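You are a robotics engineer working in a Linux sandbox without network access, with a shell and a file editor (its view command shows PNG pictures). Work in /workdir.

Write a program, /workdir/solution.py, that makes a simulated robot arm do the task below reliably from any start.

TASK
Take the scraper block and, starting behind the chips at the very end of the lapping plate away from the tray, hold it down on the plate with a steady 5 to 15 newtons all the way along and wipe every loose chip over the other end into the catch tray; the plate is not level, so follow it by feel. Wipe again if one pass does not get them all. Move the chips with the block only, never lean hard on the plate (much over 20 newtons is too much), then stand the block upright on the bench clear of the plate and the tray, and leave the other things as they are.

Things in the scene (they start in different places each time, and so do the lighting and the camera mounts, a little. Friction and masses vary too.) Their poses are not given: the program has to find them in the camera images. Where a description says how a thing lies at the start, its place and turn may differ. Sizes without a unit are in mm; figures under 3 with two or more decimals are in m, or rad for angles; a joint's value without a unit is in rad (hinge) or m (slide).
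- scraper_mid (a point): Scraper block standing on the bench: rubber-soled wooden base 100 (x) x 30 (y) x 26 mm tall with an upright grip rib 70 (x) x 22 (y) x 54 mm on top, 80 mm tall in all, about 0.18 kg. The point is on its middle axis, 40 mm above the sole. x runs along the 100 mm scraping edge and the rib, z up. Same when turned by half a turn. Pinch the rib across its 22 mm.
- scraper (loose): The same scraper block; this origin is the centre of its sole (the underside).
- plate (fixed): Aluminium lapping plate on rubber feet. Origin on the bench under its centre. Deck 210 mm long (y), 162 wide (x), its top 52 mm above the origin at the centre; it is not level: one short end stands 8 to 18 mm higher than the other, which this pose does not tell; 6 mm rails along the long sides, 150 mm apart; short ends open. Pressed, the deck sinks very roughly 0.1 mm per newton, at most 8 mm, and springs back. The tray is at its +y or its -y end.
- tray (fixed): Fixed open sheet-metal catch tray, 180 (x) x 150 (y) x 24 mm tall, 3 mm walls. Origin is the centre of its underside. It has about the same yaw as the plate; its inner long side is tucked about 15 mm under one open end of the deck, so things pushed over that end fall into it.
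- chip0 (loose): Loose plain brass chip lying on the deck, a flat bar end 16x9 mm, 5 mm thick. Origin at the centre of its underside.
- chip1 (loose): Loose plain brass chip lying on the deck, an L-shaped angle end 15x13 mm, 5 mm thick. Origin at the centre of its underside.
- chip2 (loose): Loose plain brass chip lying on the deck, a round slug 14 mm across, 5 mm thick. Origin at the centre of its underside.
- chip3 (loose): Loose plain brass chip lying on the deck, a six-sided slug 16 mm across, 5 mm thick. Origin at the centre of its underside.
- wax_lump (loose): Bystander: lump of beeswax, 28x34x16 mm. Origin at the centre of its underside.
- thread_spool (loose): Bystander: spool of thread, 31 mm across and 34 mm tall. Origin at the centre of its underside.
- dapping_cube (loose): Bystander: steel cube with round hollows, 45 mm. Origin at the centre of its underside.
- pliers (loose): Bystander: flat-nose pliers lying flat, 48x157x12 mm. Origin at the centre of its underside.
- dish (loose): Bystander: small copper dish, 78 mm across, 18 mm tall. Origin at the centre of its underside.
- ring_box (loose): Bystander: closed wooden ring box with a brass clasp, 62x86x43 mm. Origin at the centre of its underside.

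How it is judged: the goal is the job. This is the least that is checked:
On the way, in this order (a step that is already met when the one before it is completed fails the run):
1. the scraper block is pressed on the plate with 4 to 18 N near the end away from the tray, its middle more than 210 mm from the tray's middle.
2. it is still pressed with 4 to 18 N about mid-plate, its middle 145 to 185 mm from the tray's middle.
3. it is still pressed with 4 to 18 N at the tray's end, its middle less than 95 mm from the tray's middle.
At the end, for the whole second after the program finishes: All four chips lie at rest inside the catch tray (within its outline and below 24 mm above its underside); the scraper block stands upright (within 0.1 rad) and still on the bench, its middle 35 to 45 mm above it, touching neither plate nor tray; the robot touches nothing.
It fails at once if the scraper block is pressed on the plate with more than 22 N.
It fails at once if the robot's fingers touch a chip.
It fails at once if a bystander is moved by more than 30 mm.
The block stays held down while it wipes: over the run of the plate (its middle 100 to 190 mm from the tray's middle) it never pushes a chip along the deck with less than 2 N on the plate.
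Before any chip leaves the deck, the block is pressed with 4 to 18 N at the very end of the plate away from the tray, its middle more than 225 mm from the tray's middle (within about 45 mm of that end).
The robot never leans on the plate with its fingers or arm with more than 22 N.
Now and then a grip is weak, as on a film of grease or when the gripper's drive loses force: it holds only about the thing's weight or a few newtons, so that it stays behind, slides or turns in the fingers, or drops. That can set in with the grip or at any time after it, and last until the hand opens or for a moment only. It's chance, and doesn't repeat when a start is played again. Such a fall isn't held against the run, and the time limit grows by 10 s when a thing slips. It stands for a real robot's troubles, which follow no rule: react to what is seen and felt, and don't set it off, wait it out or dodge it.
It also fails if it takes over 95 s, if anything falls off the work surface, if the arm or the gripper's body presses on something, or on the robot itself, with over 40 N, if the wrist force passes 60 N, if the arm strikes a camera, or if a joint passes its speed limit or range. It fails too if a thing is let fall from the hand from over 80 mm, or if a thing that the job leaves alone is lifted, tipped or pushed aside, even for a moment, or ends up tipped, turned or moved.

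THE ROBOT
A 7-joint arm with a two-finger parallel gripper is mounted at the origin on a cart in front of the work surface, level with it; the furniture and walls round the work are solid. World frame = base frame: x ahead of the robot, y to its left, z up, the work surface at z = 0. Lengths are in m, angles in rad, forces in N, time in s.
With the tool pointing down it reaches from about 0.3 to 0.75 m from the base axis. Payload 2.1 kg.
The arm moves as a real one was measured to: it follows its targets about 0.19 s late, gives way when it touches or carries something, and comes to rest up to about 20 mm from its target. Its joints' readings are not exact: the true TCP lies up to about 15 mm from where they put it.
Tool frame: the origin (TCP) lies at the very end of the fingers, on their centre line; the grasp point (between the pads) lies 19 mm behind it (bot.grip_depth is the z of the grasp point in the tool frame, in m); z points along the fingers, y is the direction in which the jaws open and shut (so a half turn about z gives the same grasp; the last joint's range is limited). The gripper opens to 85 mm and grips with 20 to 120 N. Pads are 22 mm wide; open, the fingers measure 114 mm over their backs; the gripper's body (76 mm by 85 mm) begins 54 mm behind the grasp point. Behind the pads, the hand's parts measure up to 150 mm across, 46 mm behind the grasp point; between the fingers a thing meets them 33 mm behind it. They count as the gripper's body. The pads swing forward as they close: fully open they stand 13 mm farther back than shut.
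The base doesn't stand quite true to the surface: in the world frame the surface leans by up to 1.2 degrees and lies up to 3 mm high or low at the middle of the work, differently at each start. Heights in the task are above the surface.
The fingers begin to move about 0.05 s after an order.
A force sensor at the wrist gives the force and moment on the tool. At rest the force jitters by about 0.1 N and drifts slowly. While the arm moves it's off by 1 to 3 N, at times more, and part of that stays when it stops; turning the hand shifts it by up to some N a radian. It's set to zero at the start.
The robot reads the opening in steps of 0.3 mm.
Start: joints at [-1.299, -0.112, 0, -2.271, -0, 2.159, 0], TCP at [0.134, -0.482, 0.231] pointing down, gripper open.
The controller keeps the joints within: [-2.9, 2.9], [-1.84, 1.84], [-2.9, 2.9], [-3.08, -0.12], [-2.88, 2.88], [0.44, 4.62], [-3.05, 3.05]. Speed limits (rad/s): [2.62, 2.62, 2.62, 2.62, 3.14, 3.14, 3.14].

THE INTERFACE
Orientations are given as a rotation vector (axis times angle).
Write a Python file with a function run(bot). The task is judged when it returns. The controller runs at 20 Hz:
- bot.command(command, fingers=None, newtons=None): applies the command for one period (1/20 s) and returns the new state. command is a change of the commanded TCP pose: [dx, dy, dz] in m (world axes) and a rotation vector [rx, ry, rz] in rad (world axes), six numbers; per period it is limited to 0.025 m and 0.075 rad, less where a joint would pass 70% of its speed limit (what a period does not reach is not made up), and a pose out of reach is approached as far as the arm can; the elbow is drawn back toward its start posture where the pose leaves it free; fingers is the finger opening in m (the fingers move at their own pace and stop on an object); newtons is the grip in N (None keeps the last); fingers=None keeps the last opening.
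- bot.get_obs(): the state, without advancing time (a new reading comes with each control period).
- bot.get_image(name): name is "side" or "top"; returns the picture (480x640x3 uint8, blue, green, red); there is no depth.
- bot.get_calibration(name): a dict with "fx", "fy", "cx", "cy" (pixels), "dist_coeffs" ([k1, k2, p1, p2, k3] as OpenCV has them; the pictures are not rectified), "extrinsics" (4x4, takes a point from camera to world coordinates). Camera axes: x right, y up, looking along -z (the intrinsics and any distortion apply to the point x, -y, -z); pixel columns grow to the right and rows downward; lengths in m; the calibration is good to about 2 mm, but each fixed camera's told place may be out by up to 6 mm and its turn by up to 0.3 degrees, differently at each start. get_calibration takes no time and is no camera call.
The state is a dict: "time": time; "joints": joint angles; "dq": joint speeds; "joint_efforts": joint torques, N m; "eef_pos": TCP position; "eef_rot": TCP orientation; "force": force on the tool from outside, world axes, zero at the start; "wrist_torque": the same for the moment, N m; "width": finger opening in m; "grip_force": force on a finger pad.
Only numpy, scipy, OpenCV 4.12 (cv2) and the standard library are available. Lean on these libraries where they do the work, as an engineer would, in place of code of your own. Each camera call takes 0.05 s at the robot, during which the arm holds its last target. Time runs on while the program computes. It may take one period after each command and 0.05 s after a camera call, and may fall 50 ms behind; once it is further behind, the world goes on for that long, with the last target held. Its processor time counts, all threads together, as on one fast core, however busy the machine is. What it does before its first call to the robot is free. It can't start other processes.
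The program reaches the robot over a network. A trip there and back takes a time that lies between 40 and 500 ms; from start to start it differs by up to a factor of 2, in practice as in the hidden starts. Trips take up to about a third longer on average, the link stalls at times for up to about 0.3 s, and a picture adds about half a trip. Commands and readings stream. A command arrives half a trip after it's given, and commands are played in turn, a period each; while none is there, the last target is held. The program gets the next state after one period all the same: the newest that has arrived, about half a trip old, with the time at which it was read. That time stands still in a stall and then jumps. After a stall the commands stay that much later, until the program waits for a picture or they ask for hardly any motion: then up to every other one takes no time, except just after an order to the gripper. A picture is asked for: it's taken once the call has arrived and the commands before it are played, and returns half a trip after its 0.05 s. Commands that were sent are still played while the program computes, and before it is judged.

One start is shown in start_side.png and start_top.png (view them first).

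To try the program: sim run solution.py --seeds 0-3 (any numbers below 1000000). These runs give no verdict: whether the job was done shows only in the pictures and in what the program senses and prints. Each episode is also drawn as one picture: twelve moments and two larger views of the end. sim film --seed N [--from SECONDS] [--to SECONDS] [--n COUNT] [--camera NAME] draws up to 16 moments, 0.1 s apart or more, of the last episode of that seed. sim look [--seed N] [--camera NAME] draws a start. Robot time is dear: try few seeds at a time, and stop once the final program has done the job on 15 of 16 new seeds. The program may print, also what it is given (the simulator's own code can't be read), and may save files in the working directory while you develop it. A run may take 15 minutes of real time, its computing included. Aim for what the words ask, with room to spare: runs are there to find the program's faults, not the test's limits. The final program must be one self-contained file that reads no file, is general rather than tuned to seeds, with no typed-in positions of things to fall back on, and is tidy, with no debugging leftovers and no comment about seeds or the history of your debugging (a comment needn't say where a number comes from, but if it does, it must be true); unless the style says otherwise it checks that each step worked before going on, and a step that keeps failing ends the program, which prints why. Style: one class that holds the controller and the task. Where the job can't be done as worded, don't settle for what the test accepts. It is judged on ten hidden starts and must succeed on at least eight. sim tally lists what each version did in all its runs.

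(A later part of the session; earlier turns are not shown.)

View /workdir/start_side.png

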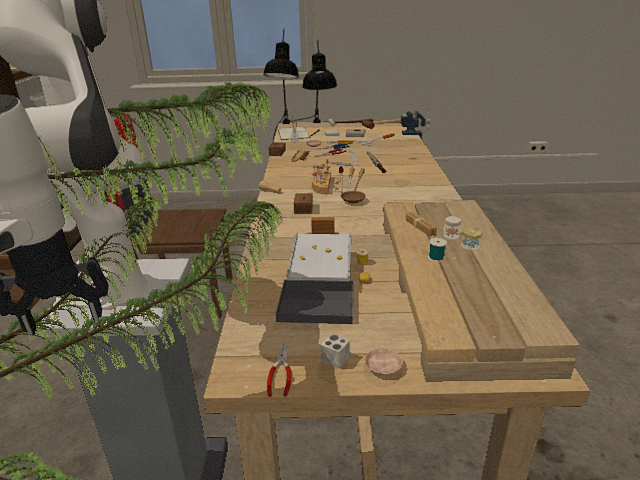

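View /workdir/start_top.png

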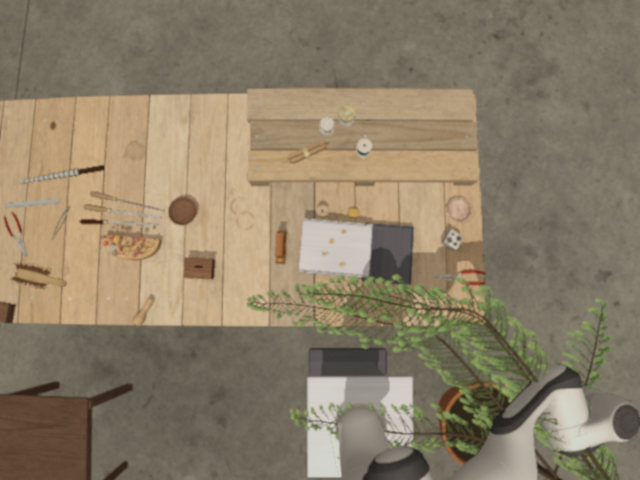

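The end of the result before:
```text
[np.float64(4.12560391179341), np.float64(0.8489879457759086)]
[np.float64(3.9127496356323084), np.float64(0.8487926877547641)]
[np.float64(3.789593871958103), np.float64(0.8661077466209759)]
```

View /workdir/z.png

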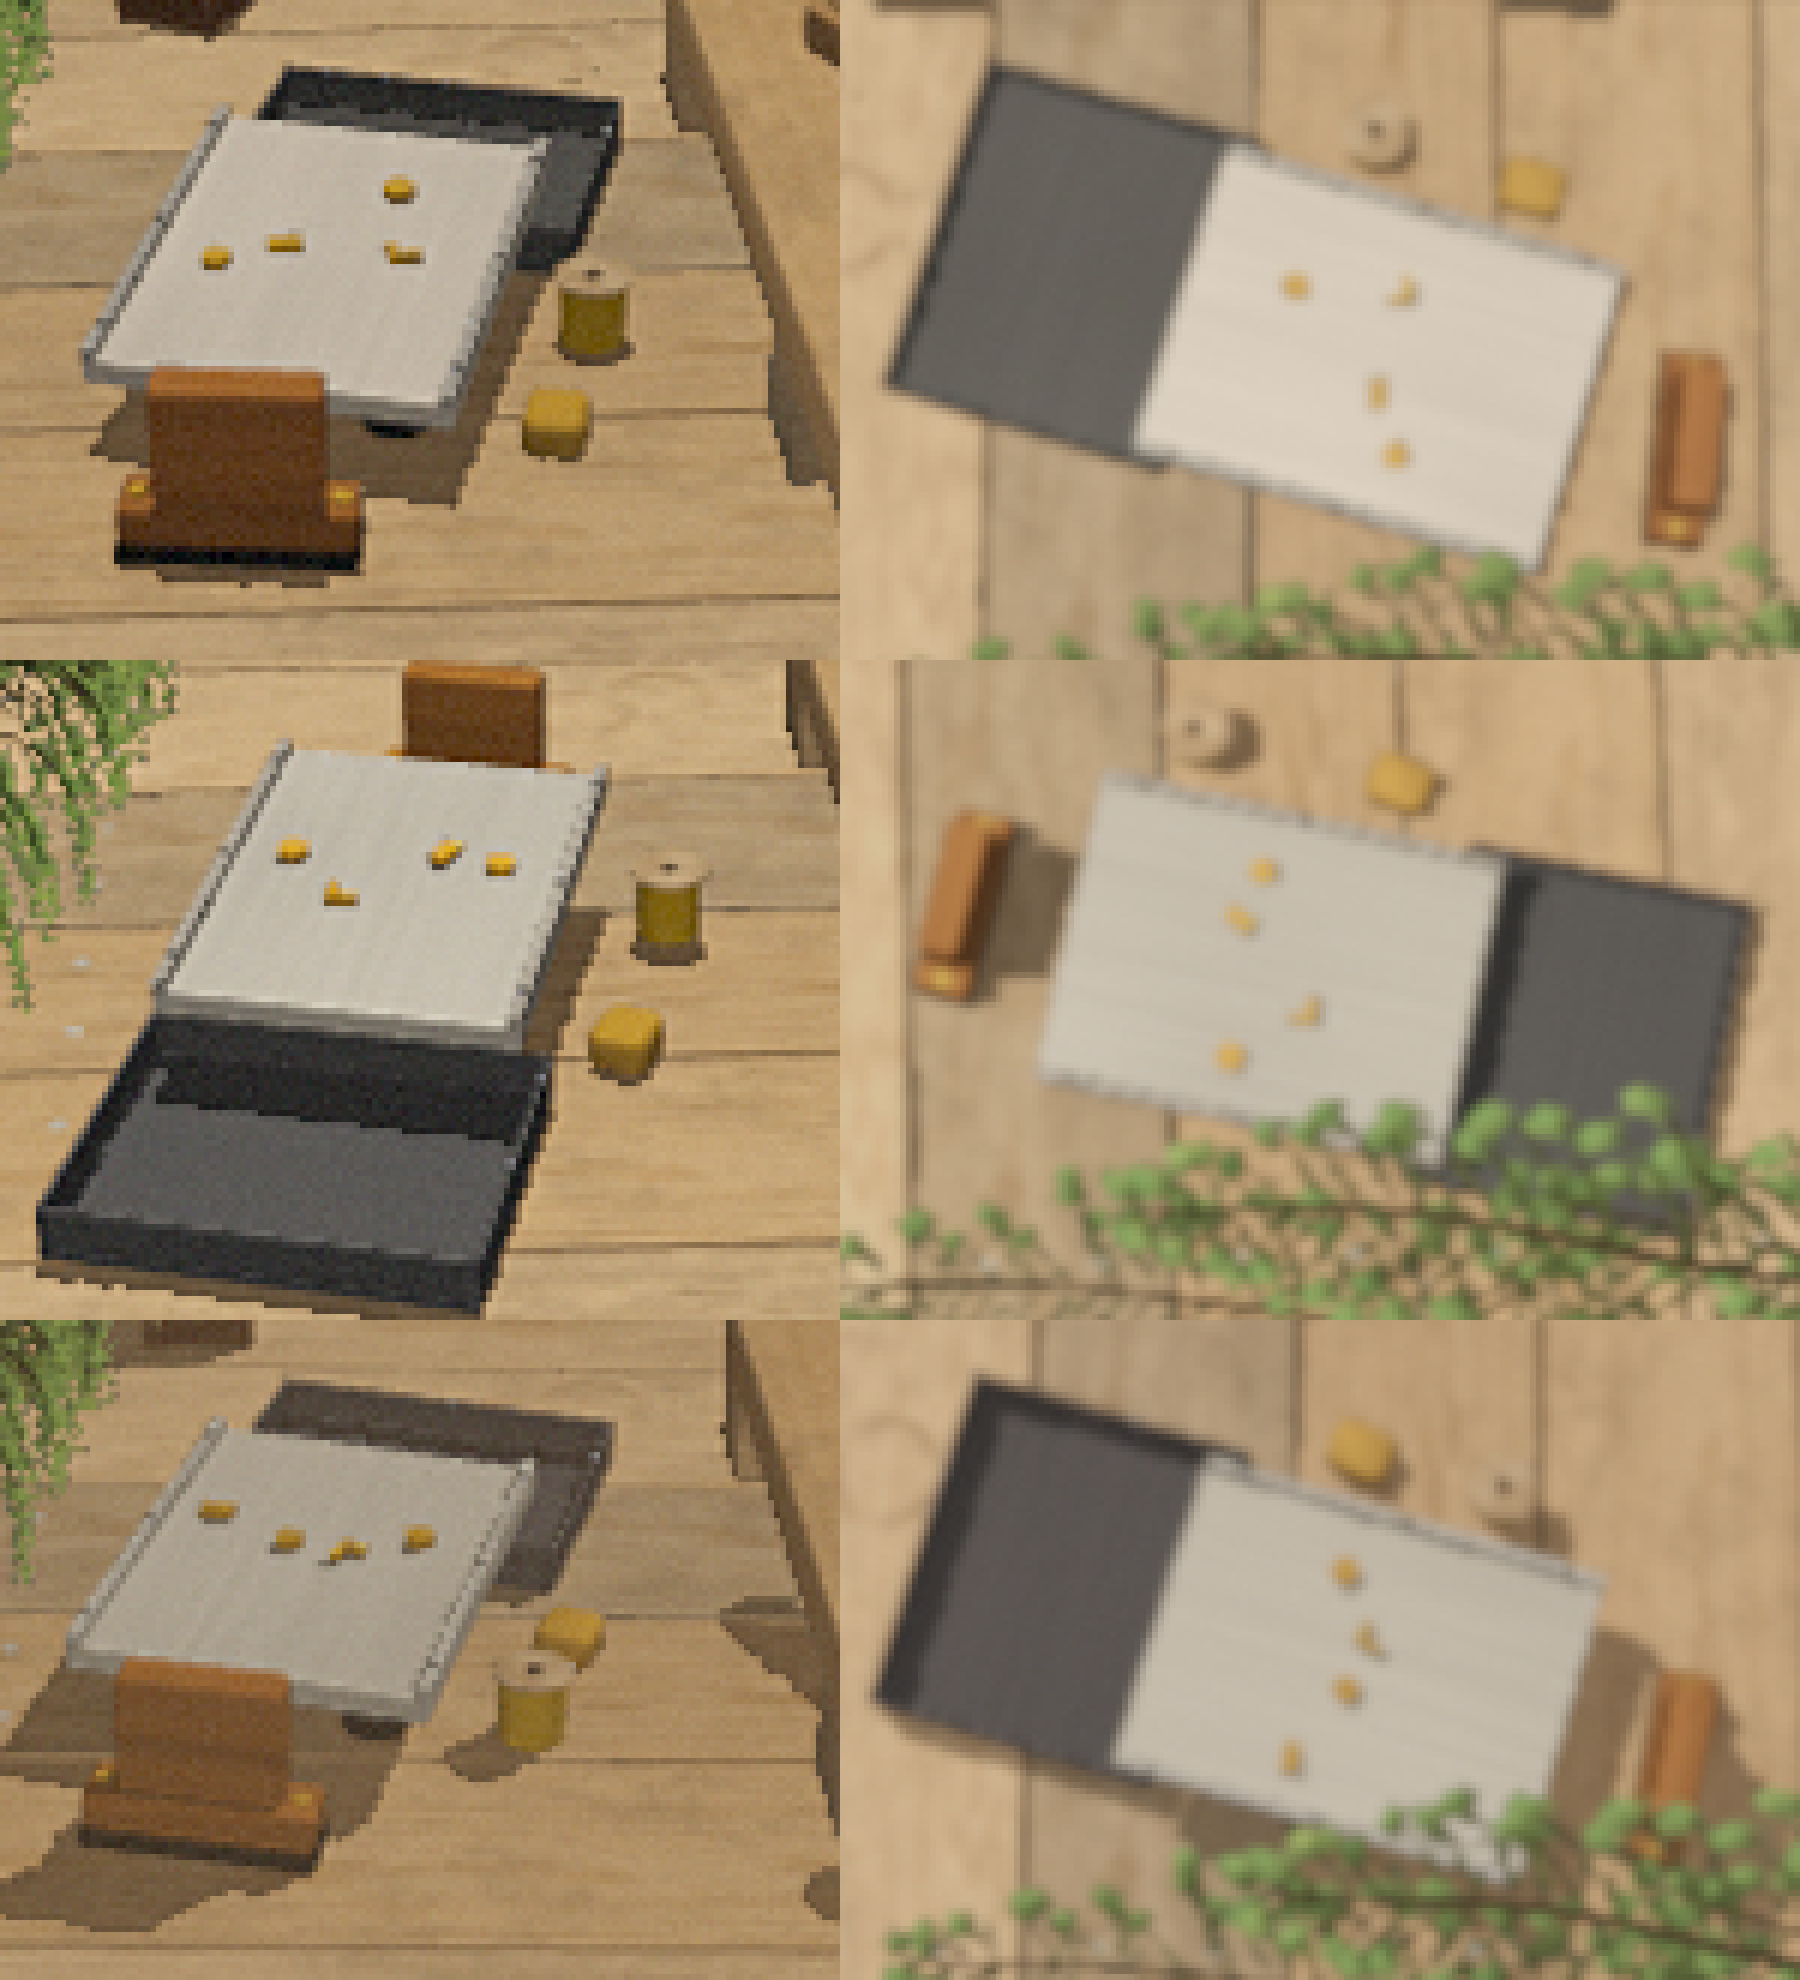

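```bash
cd /workdir; cat > ch.py <<'E'
import pickle,cv2,numpy as np
def f(im):
    l=np.log(im.astype(np.float32)+4)
    a=l[...,2]-l[...,1]; b=.5*(l[...,2]+l[...,1])-l[...,0]
    return np.hstack([cv2.applyColorMap(np.clip((a+.2)*255,0,255).astype(np.uint8),cv2.COLORMAP_TURBO),cv2.applyColorMap(np.clip((b+.2)*170,0,255).astype(np.uint8),cv2.COLORMAP_TURBO)])
R=[]
for s in (0,1,4,6,8,9,10,11):
    D=pickle.load(open(f'd/s{s}.pkl','rb'))
    R.append(np.hstack([f(np.mean(D['top'],0)[170:320,220:460]),f(np.mean(D['side'],0)[190:340,240:420])]))
cv2.imwrite('z.png',cv2.resize(np.vstack(R),None,fx=1.7,fy=1.7))
E
python3 ch.py
```

View /workdir/z.png

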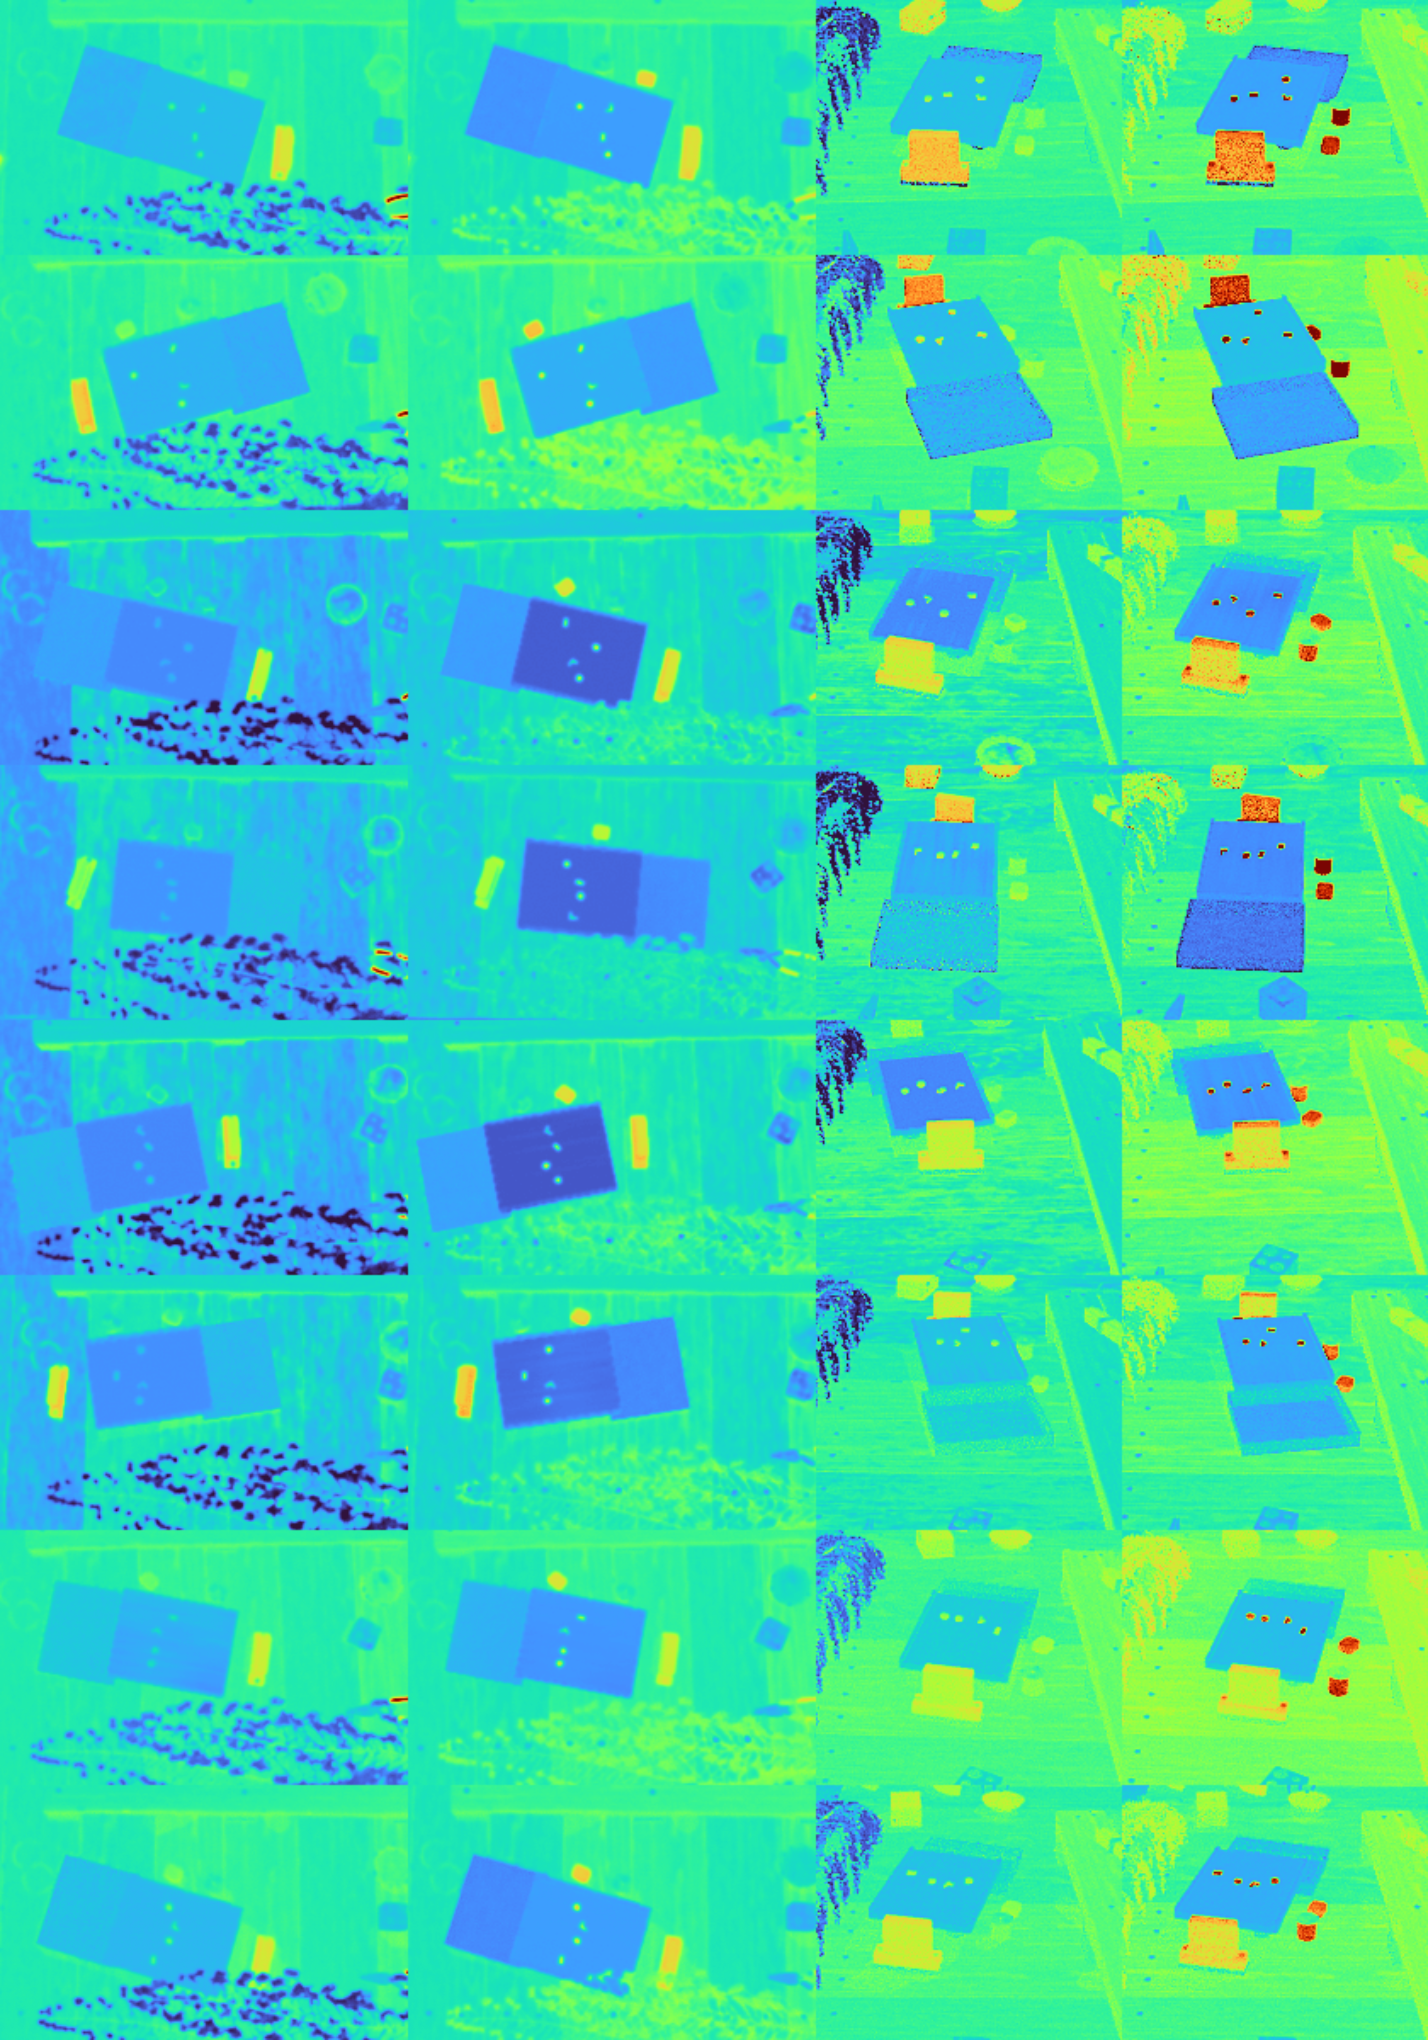

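```bash
cd /workdir; cat > per.py <<'E'
import itertools
import cv2
import numpy as np
from scipy import ndimage, optimize
from scipy.spatial.transform import Rotation as Rot

DECK_L, DECK_W, DECK_H, LANE = .210, .162, .052, .150
SLAB=.012
SOLE=.006
def box(x0,x1,y0,y1,z0,z1): return np.array(list(itertools.product((x0,x1),(y0,y1),(z0,z1))))
PLATE=[box(-.081,.081,-.105,.105,-SLAB,0),box(-.081,-.075,-.105,.105,0,.006),box(.075,.081,-.105,.105,0,.006)]
DECK=[box(-.075,.075,-.105,.105,-1e-4,0)]
BLOCK=[box(-.05,.05,-.015,.015,SOLE,.026),box(-.035,.035,-.011,.011,.026,.080)]
class P:
    def __init__(s,cal):
        s.cal=cal; s.shift={n:np.zeros(3) for n in cal}
    def project(s,name,pts,shift=None):
        c=s.cal[name]; E=np.asarray(c['extrinsics'])
        shift=s.shift[name] if shift is None else shift
        q=(np.reshape(pts,(-1,3))-E[:3,3]-shift)@E[:3,:3]*[1,-1,-1]
        K=np.array([[c['fx'],0,c['cx']],[0,c['fy'],c['cy']],[0,0,1]])
        return cv2.projectPoints(q,np.zeros(3),np.zeros(3),K,np.asarray(c['dist_coeffs'],float))[0][:,0]
    @staticmethod
    def sample(img,uv):
        return cv2.remap(img,uv.astype(np.float32).reshape(-1,1,2),None,cv2.INTER_LINEAR)[:,0] if img.ndim==3 else ndimage.map_coordinates(img,uv.T[::-1],order=1,mode='nearest')
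    def plan(s,name,img,xs,ys,z):
        X,Y=np.meshgrid(xs,ys)
        uv=s.project(name,np.stack([X,Y,np.full_like(X,z)],-1)).astype(np.float32)
        return cv2.remap(img,uv.reshape(*X.shape,2),None,cv2.INTER_LINEAR)
    @staticmethod
    def place(pose,pts):
        return Rot.from_euler('ZXY',pose[3:6]).apply(pts)+pose[:3]
    def outline(s,name,boxes,pose,step=.004):
        corners=[s.project(name,s.place(pose,b)).astype(np.float32) for b in boxes]
        hulls=[cv2.convexHull(c,returnPoints=False)[:,0] for c in corners]
        P,N=[],[]
        for b,c,h in zip(boxes,corners,hulls):
            for i,j in zip(h,np.roll(h,-1)):
                d=c[j]-c[i]; n=np.array([d[1],-d[0]])/np.linalg.norm(d)
                k=int(np.linalg.norm(b[j]-b[i])/step)
                for t in (np.arange(k)+.5)/max(k,1):
                    q=c[i]+t*d+.3*n
                    if all(cv2.pointPolygonTest(c2[h2],(float(q[0]),float(q[1])),False)<0 for c2,h2 in zip(corners,hulls)):
                        P.append(b[i]+t*(b[j]-b[i])); N.append(n)
        return np.array(P),np.array(N)
    def contrast(s,name,feat,edge,pose,reach,shift=None):
        uv=s.project(name,s.place(pose,edge[0]),shift)
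        return s.sample(feat,uv-reach*edge[1])-s.sample(feat,uv+reach*edge[1])
    @staticmethod
    def chroma(img):
        b,g,r=np.log(img+8).transpose(2,0,1)
        return r-g,(r+g)/2-b
    def find_plate(s,im):
        st=.004; xs=np.arange(.28,.78,st); ys=np.arange(-.45,.45,st)
        pl=s.plan('top',im['top'],xs,ys,DECK_H)
        red,yel=s.chroma(pl)
        grey=yel<np.median(yel)-.18
        mask=(grey&(pl[...,0]>1.1*np.median(pl[...,0]))).astype(np.uint8)
        mask=cv2.morphologyEx(mask,cv2.MORPH_OPEN,np.ones((3,3)))
        c=max(cv2.findContours(mask,cv2.RETR_EXTERNAL,cv2.CHAIN_APPROX_NONE)[0],key=cv2.contourArea)
        (u,v),(w,h),a=cv2.minAreaRect(c)
        yaw=np.radians((a+(90 if w>h else 0)+90)%180-90)
        pose=np.array([xs[0]+u*st,ys[0]+v*st,DECK_H,yaw,0,0])
        ends=s.place(pose,[[0,.16,-.05],[0,-.16,-.05]])
        feats={}
        for n in im:
            bench=np.median(s.plan(n,im[n],xs[::4],ys[::4],0).reshape(-1,3),0)
            f=im[n][...,0]-im[n][...,2]*bench[0]/bench[2]*.8
            feats[n]=f/np.median(s.sample(f,s.project(n,s.place(pose,np.mgrid[-.05:.05:5j,-.07:.07:5j,0:0:1j].reshape(3,-1).T))))
        sig=np.array([.02,.02,.002,.1,.06,.01]+[.004]*6)
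        x0=np.r_[pose,np.zeros(6)]; x=np.zeros(12)
        unit=np.array([.003]*3+[.03]*3+[.003]*6)
        for blur in (2.5,1.2,.7):
            F={n:cv2.GaussianBlur(f,(0,0),blur) for n,f in feats.items()}
            p=x0+x*unit
            E={'top':s.outline('top',PLATE,p),'side':s.outline('side',PLATE,p)}
            if blur<2:
                d=s.outline('side',DECK,p); k=abs(d[0][:,0])<.07
                E['side']=(np.vstack([E['side'][0],d[0][k]]),np.vstack([E['side'][1],d[1][k]]))
            def cost(x):
                p=x0+x*unit
                return .5*np.sum((x*unit/sig)**2)*.3-sum(np.sum(s.contrast(n,F[n],E[n],p,blur,p[6+3*i:9+3*i])) for i,n in enumerate(('top','side')))
            r=optimize.minimize(cost,x,method='L-BFGS-B',options=dict(eps=.03,maxiter=30,ftol=1e-5)); x=r.x
        p=x0+x*unit
        s.shift={'top':p[6:9],'side':p[9:12]}
        s.E=E;s.feats=feats
        return p[:6],[np.mean(s.contrast(n,F[n],E[n],p,1.5)) for n in F]
    def redness(s,name,img):
        b,g,r=img.transpose(2,0,1)
        f=(r-g)/(r+g+20)
        bench=np.median(s.plan(name,f,np.arange(.3,.7,.02),np.arange(-.4,.4,.02),0))
        return np.clip((f-bench-.02)/.09,0,1)
    def fit_block(s,feats,pose,sig,blurs=(2.5,1.2,.7)):
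        unit=np.array([.003]*3+[.06]*3); unit=np.minimum(unit,np.array(sig)*2); x=np.zeros(6)
        for blur in blurs:
            F={n:cv2.GaussianBlur(f,(0,0),blur) for n,f in feats.items()}
            E={n:s.outline(n,BLOCK,pose+x*unit,.003) for n in F}
            def cost(x):
                return .15*np.sum((x*unit/sig)**2)-sum(np.sum(s.contrast(n,F[n],E[n],pose+x*unit,blur)) for n in F)
            x=optimize.minimize(cost,x,method='L-BFGS-B',options=dict(eps=.03,maxiter=30,ftol=1e-5)).x
        s.EB=E
        return pose+x*unit,[np.mean(s.contrast(n,F[n],E[n],pose+x*unit,1.5)) for n in F]
    def find_block(s,im,plate):
        feats={n:s.redness(n,im[n]) for n in im}; s.bf=feats
        st=.004; xs=np.arange(.3,.75,st); ys=np.arange(-.4,.4,st)
        pl=s.plan('top',feats['top'],xs,ys,.06)*s.plan('side',feats['side'],xs,ys,.06)
        best=[]
        for yaw in np.arange(-np.pi/2,np.pi/2,np.pi/16):
            u,v=np.meshgrid(np.arange(-18,19)*st,np.arange(-18,19)*st)
            a,b=abs(u*np.cos(yaw)+v*np.sin(yaw)),abs(v*np.cos(yaw)-u*np.sin(yaw))
            core=(a<.035)&(b<.011); ring=(a<.06)&(b>.022)&(b<.04)
            sc=cv2.filter2D(pl,-1,core/core.sum()-ring/ring.sum())
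            _,m,_,(i,j)=cv2.minMaxLoc(sc); best.append((m,xs[i],ys[j],yaw))
        m,x,y,yaw=max(best)
        return (*s.fit_block(feats,np.array([x,y,0,yaw,0,0]),[.02,.02,.004,.3,.005,.005]),m)
if __name__=='__main__':
    import pickle,time
    np.set_printoptions(precision=4,suppress=True,linewidth=200)
    T=[]
    for k in range(12):
        D=pickle.load(open(f'd/s{k}.pkl','rb'))
        im={n:np.mean(D[n],0).astype(np.float32) for n in ('top','side')}
        s=P({n:D['c'+n] for n in im}); t=time.process_time()
        p,q=s.find_plate(im); t1=time.process_time(); b,qb,m=s.find_block(im,p)
        rel=Rot.from_euler('z',-p[3]).apply(b[:3]-p[:3])
        print(k,p,np.round(q,2),np.round(np.r_[s.shift['top'],s.shift['side']]*1e3,1),'%.2f %.2f'%(t1-t,time.process_time()-t1));print('     ',b,np.round(qb,2),round(m,2),rel)
        row=[]
        for n in im:
            c=s.project(n,(p[:3]*2+b[:3])/3)[0].astype(int)-[70,55]
            z=cv2.resize(im[n][c[1]:c[1]+110,c[0]:c[0]+140].astype(np.uint8),None,fx=4,fy=4,interpolation=cv2.INTER_NEAREST)
            for pose,E in ((p,s.E),(b,s.EB)):
                for uv in (s.project(n,s.place(pose,E[n][0]))-c+.5)*4: cv2.circle(z,tuple(uv.astype(int)),1,(255,0,255),-1)
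            row.append(z)
        T.append(np.hstack(row))
    cv2.imwrite('z.png',np.vstack([np.hstack(T[i:i+2]) for i in range(0,12,2)]))
E
OMP_NUM_THREADS=1 python3 per.py
```

View /workdir/z.png

```text
0 [ 0.5505  0.0767  0.0494 -0.2893  0.0823  0.0069] [0.46 0.44] [-5.4  4.   0.7  1.2 -7.3  0. ] 0.51 0.26
      [ 0.5094 -0.08   -0.0063 -0.1077  0.0027  0.0014] [0.71 0.72] 1.0 [ 0.0053 -0.162  -0.0556]
1 [0.5318 0.0982 0.0475 0.2635 0.0619 0.0177] [0.48 0.61] [ 0.7 -0.5  2.7 -8.2 -3.9  6.1] 0.41 0.24
      [ 0.4851  0.2602 -0.0051  0.1851  0.0036 -0.0009] [0.79 0.48] 0.99 [-0.0029  0.1686 -0.0525]
2 [ 0.5285  0.0897  0.0493 -0.2409  0.089  -0.0091] [0.41 0.53] [-5.1  3.2  1.   1.1 -7.8  0.5] 0.71 0.18
      [ 0.5719  0.2495 -0.0009 -0.2563  0.0104  0.0024] [0.67 0.4 ] 0.95 [ 0.0041  0.1655 -0.0502]
3 [ 0.5173  0.0769  0.0486  0.0522 -0.0154 -0.0116] [0.42 0.47] [-2.2  1.6  0.2 -4.4 -4.4 -1. ] 0.94 0.28
      [ 0.5213 -0.089  -0.0112 -0.0086 -0.0057 -0.0023] [0.68 0.61] 0.98 [-0.0047 -0.1659 -0.0598]
4 [ 0.5269  0.0991  0.0473 -0.253   0.0582  0.0102] [0.43 0.45] [-2.2  4.1  6.5 -2.8 -8.8  0.5] 0.42 0.17
      [ 0.4879 -0.0591 -0.0066 -0.3132 -0.003   0.0035] [0.72 0.6 ] 0.94 [ 0.0018 -0.1629 -0.0539]
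5 [ 0.5646  0.1317  0.0512 -0.1228  0.0025 -0.0009] [0.49 0.49] [-3.6  5.1  4.2 -0.7 -9.3 -3.3] 0.62 0.18
      [ 0.5494 -0.0308 -0.0117 -0.1616  0.0104 -0.0018] [0.7  0.63] 0.99 [ 0.0048 -0.1631 -0.063 ]
6 [ 0.5365  0.096   0.0495 -0.076   0.087   0.007 ] [0.43 0.53] [-2.5  2.4  2.1 -5.4 -5.9 -4.7] 0.43 0.26
      [ 0.5513  0.2634 -0.0036 -0.2781  0.0058  0.004 ] [0.63 0.39] 0.85 [ 0.002   0.168  -0.0532]
7 [ 0.5414  0.1427  0.0483 -0.1572  0.0745 -0.0042] [0.47 0.48] [-8.7  3.2  3.2  0.7 -7.9 -0.9] 0.45 0.36
      [ 0.5729  0.3034 -0.0018 -0.2607  0.0103  0.0025] [0.67 0.34] 0.64 [ 0.0059  0.1636 -0.0501]
8 [0.5297 0.1484 0.0496 0.1633 0.0428 0.0101] [0.5  0.51] [-2.4  2.3  2.2 -4.2 -6.   3.4] 0.64 0.24
      [ 0.5573 -0.0148 -0.0071  0.0148  0.0025  0.002 ] [0.73 0.59] 0.81 [ 0.0007 -0.1655 -0.0567]
9 [0.5838 0.1655 0.0482 0.1635 0.0764 0.0186] [0.48 0.56] [-11.1   1.5   0.7   1.8  -7.    1.9] 0.66 0.21
      [ 0.5582  0.3323 -0.0052 -0.0378  0.0091  0.0021] [0.73 0.37] 0.76 [ 0.0019  0.1688 -0.0533]
10 [ 0.5587  0.0842  0.0501 -0.21    0.0565  0.006 ] [0.48 0.44] [-5.5  4.   2.3 -2.4 -8.9 -3.2] 0.44 0.21
      [ 0.5302 -0.0751 -0.0079 -0.1855 -0.0032  0.0035] [0.6  0.35] 0.38 [ 0.0053 -0.1618 -0.058 ]
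11 [ 0.514   0.1067  0.0518 -0.2707 -0.0119 -0.0183] [0.47 0.46] [ 1.5  3.2  1.2 -8.4 -6.3 -3.3] 0.47 0.32
      [ 0.4682 -0.0533 -0.0073 -0.1793  0.0002 -0.0014] [0.43 0.52] 0.54 [-0.0014 -0.1663 -0.0591]
```

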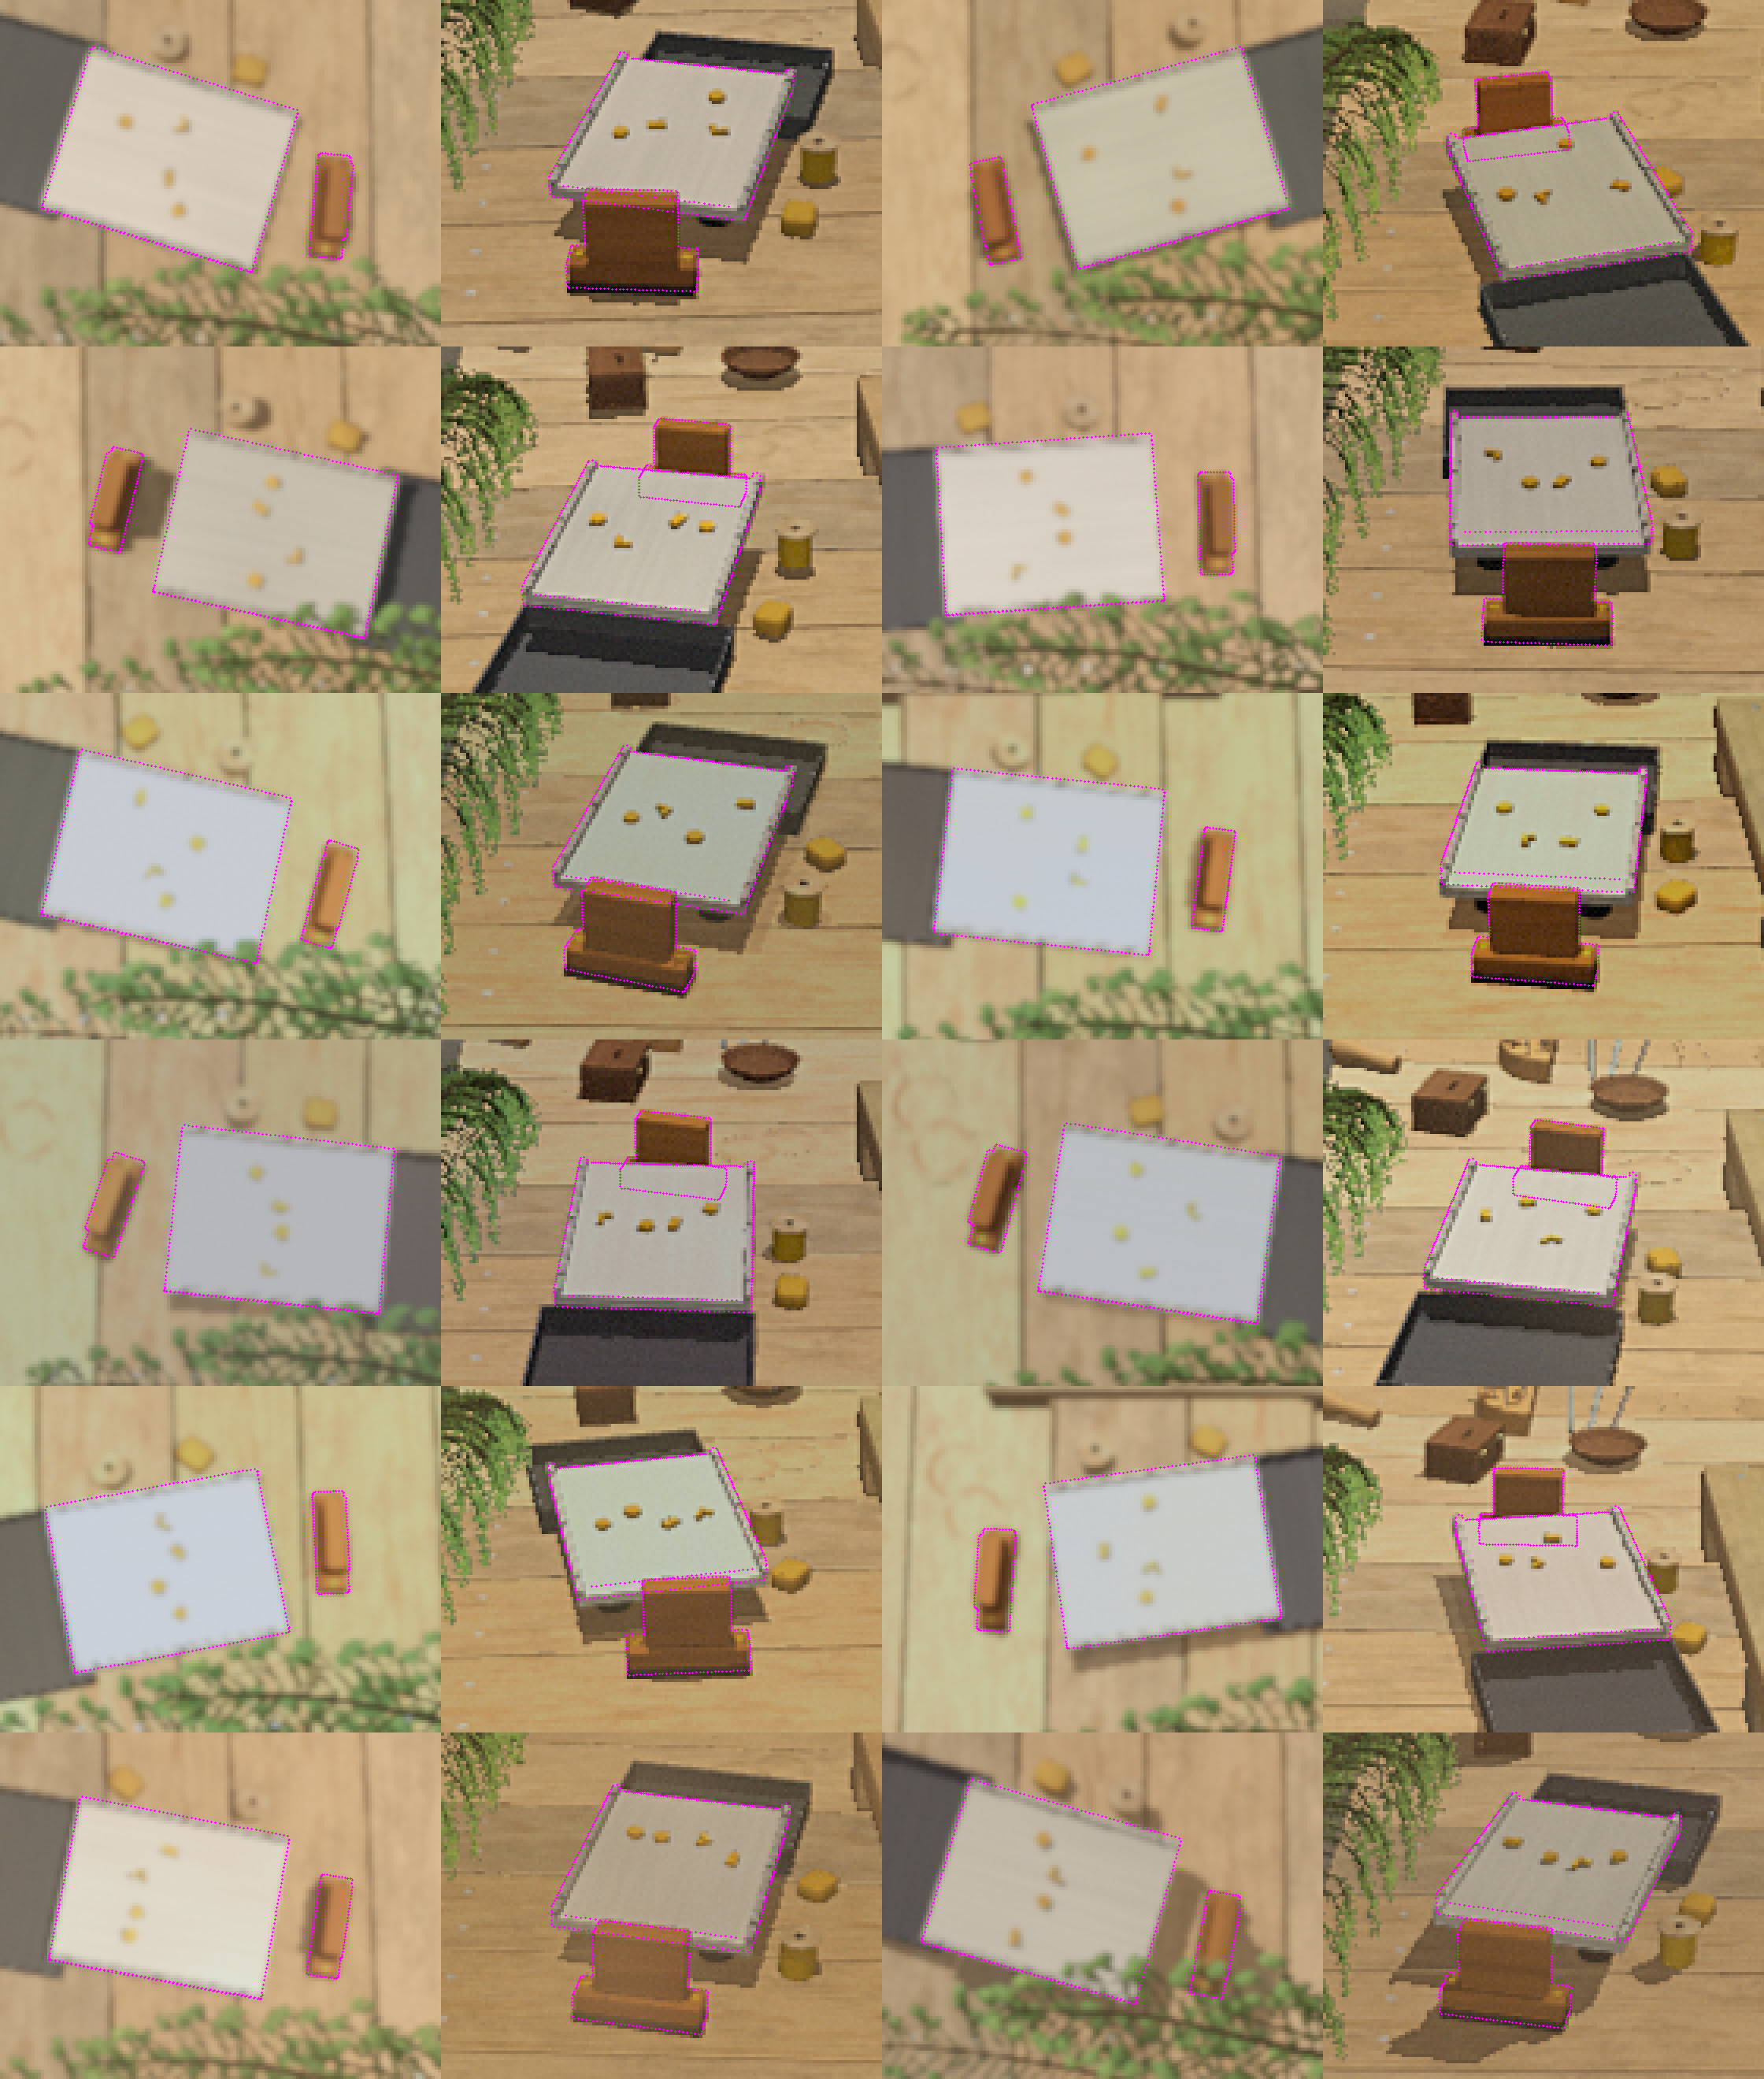

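```bash
cd /workdir; cat > exp_tail.py <<'E'

import pickle
def run(bot):
    np.set_printoptions(precision=4,suppress=True,linewidth=200)
    im={n:bot.get_image(n).astype(np.float32) for n in ('top','side')}
    s=P({n:bot.get_calibration(n) for n in im})
    p,q=s.find_plate(im); b,qb,m=s.find_block(im,p)
    o=bot.get_obs(); print(p,b,o['time'])
    L=[];I={}
    st=dict(p=o['eef_pos'].copy(),R=Rot.from_rotvec(o['eef_rot']),tag='')
    def step(dp=np.zeros(3),dr=np.zeros(3),**k):
        o=bot.command(np.r_[dp,dr],**k); st['p']=st['p']+dp; st['R']=Rot.from_rotvec(dr)*st['R']
        L.append(dict(o,cmd=st['p'].copy(),cR=st['R'].as_rotvec(),tag=st['tag'])); return o
    def wait(t,**k):
        for _ in range(int(t*20)): o=step(**k)
        return o
    def move(p,R,T,**k):
        dp=p-st['p']; dr=(R*st['R'].inv()).as_rotvec(); t=np.linspace(0,1,int(T*20)+1)
        for d in np.diff(t**3*(10-15*t+6*t*t)): step(dp*d,dr*d,**k)
    def down(yaw,pitch=0): return Rot.from_euler('ZX',[yaw,np.pi+pitch])
    def snap(n): I[n]=(bot.get_image('side'),bot.get_image('top'),bot.get_obs())
    R=down(b[3]); g=np.r_[b[:2],0]
    st['tag']='hover'; move(g+[0,0,.13],R,3,fingers=.065); o=wait(2); print('hover',o['eef_pos']-st['p'],(Rot.from_rotvec(o['eef_rot'])*R.inv()).as_rotvec())
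    snap('hover')
    e=g+[0,0,.13]-o['eef_pos']
    st['tag']='down'; move(g+e+[0,0,.055],R,1.5); o=wait(1.5); print('down',o['eef_pos']-g); snap('down')
    st['tag']='close'; o=wait(1.5,fingers=0,newtons=20); snap('close'); print(o['width'],o['force'])
    st['tag']='loose'; o=wait(1,fingers=.027); f0=o['force']
    st['tag']='seat'
    for _ in range(150):
        o=step(np.array([0,0,-.0005]))
        if o['force'][2]-f0[2]>5: break
    o=wait(1); print('seat',o['eef_pos']-g,o['force'],o['width']); snap('seat')
    st['tag']='back'; move(st['p']+[0,0,.01],R,.5); wait(1)
    st['tag']='grip'; o=wait(1,fingers=0,newtons=80); snap('grip'); print('grip',o['eef_pos']-g,o['force'],o['width'])
    st['tag']='lift'; c0=st['p'].copy(); move(c0+[0,0,.08],R,1.5); o=wait(1); snap('lift'); print(o['force'])
    sg=np.sign(p[1]-b[1]); Rp=down(p[3],p[4]); off=c0-g; off[2]=0
    a=s.place(p,[0,-sg*.092,0]); z=s.place(p,[0,sg*.10,0])
    st['tag']='over'; move(np.r_[(a+off)[:2],st['p'][2]],Rp,1.5); o=wait(1); snap('over'); f0=o['force']
    st['tag']='touch'
    for _ in range(200):
        o=step(np.array([0,0,-.0004]))
        if o['force'][2]-f0[2]>5: break
    o=wait(1.5); print('touch',o['eef_pos'],o['force']-f0); snap('touch')
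    st['tag']='wipe'
    for _ in range(140):
        o=step((z-a)/140+[0,0,np.clip((o['force'][2]-f0[2]-9)*.0004*.05*2,-.0005,.0005)])
    o=wait(1.5); snap('end')
    st['tag']='up'; move(st['p']+[0,0,.04],Rp,1); wait(1); snap('up')
    pickle.dump((L,I,s.cal,p,b),open('log.pkl','wb'))
E
(sed '/^if __name__/,$d' per.py; cat exp_tail.py) > exp.py; sim run exp.py --seeds 0; python3 -c "import matplotlib; print(matplotlib.__version__)"
```

```text
seed 0: ran (44.64 s, 0.49 s of it while the program computed)
  peaks (forces smoothed over 0.04 s; joint_speed as a share of its limit): {'wrist_N': 10.83, 'joint_speed': 0.19}
  printed:
    [ 0.5501  0.0764  0.0489 -0.2889  0.0825  0.0086] [ 0.5089 -0.0805 -0.0068 -0.1068  0.0023  0.0019] 0.7333
    hover [-0.0068  0.0005 -0.0012] [0.0032 0.0062 0.0006]
    down [-0.      0.0006  0.0558]
    0.02184 [-0.6256 -0.5901  0.7186]
    seat [ 0.     -0.0009  0.0317] [-2.9557  0.3374  6.5071] 0.027039999999999998
    grip [ 0.0012 -0.0008  0.0324] [-0.2462  0.1167 -0.0703] 0.02106
    [-0.407   0.0681 -1.8059]
    touch [ 0.5252 -0.0152  0.0775] [-3.9119  0.1564  7.2283]
seed 0 drawn, picture: /workdir/pics/film_13_0.png
1 run
Traceback (most recent call last):
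  File "<string>", line 1, in <module>
    import matplotlib; print(matplotlib.__version__)
    ^^^^^^^^^^^^^^^^^
ModuleNotFoundError: No module named 'matplotlib'
```

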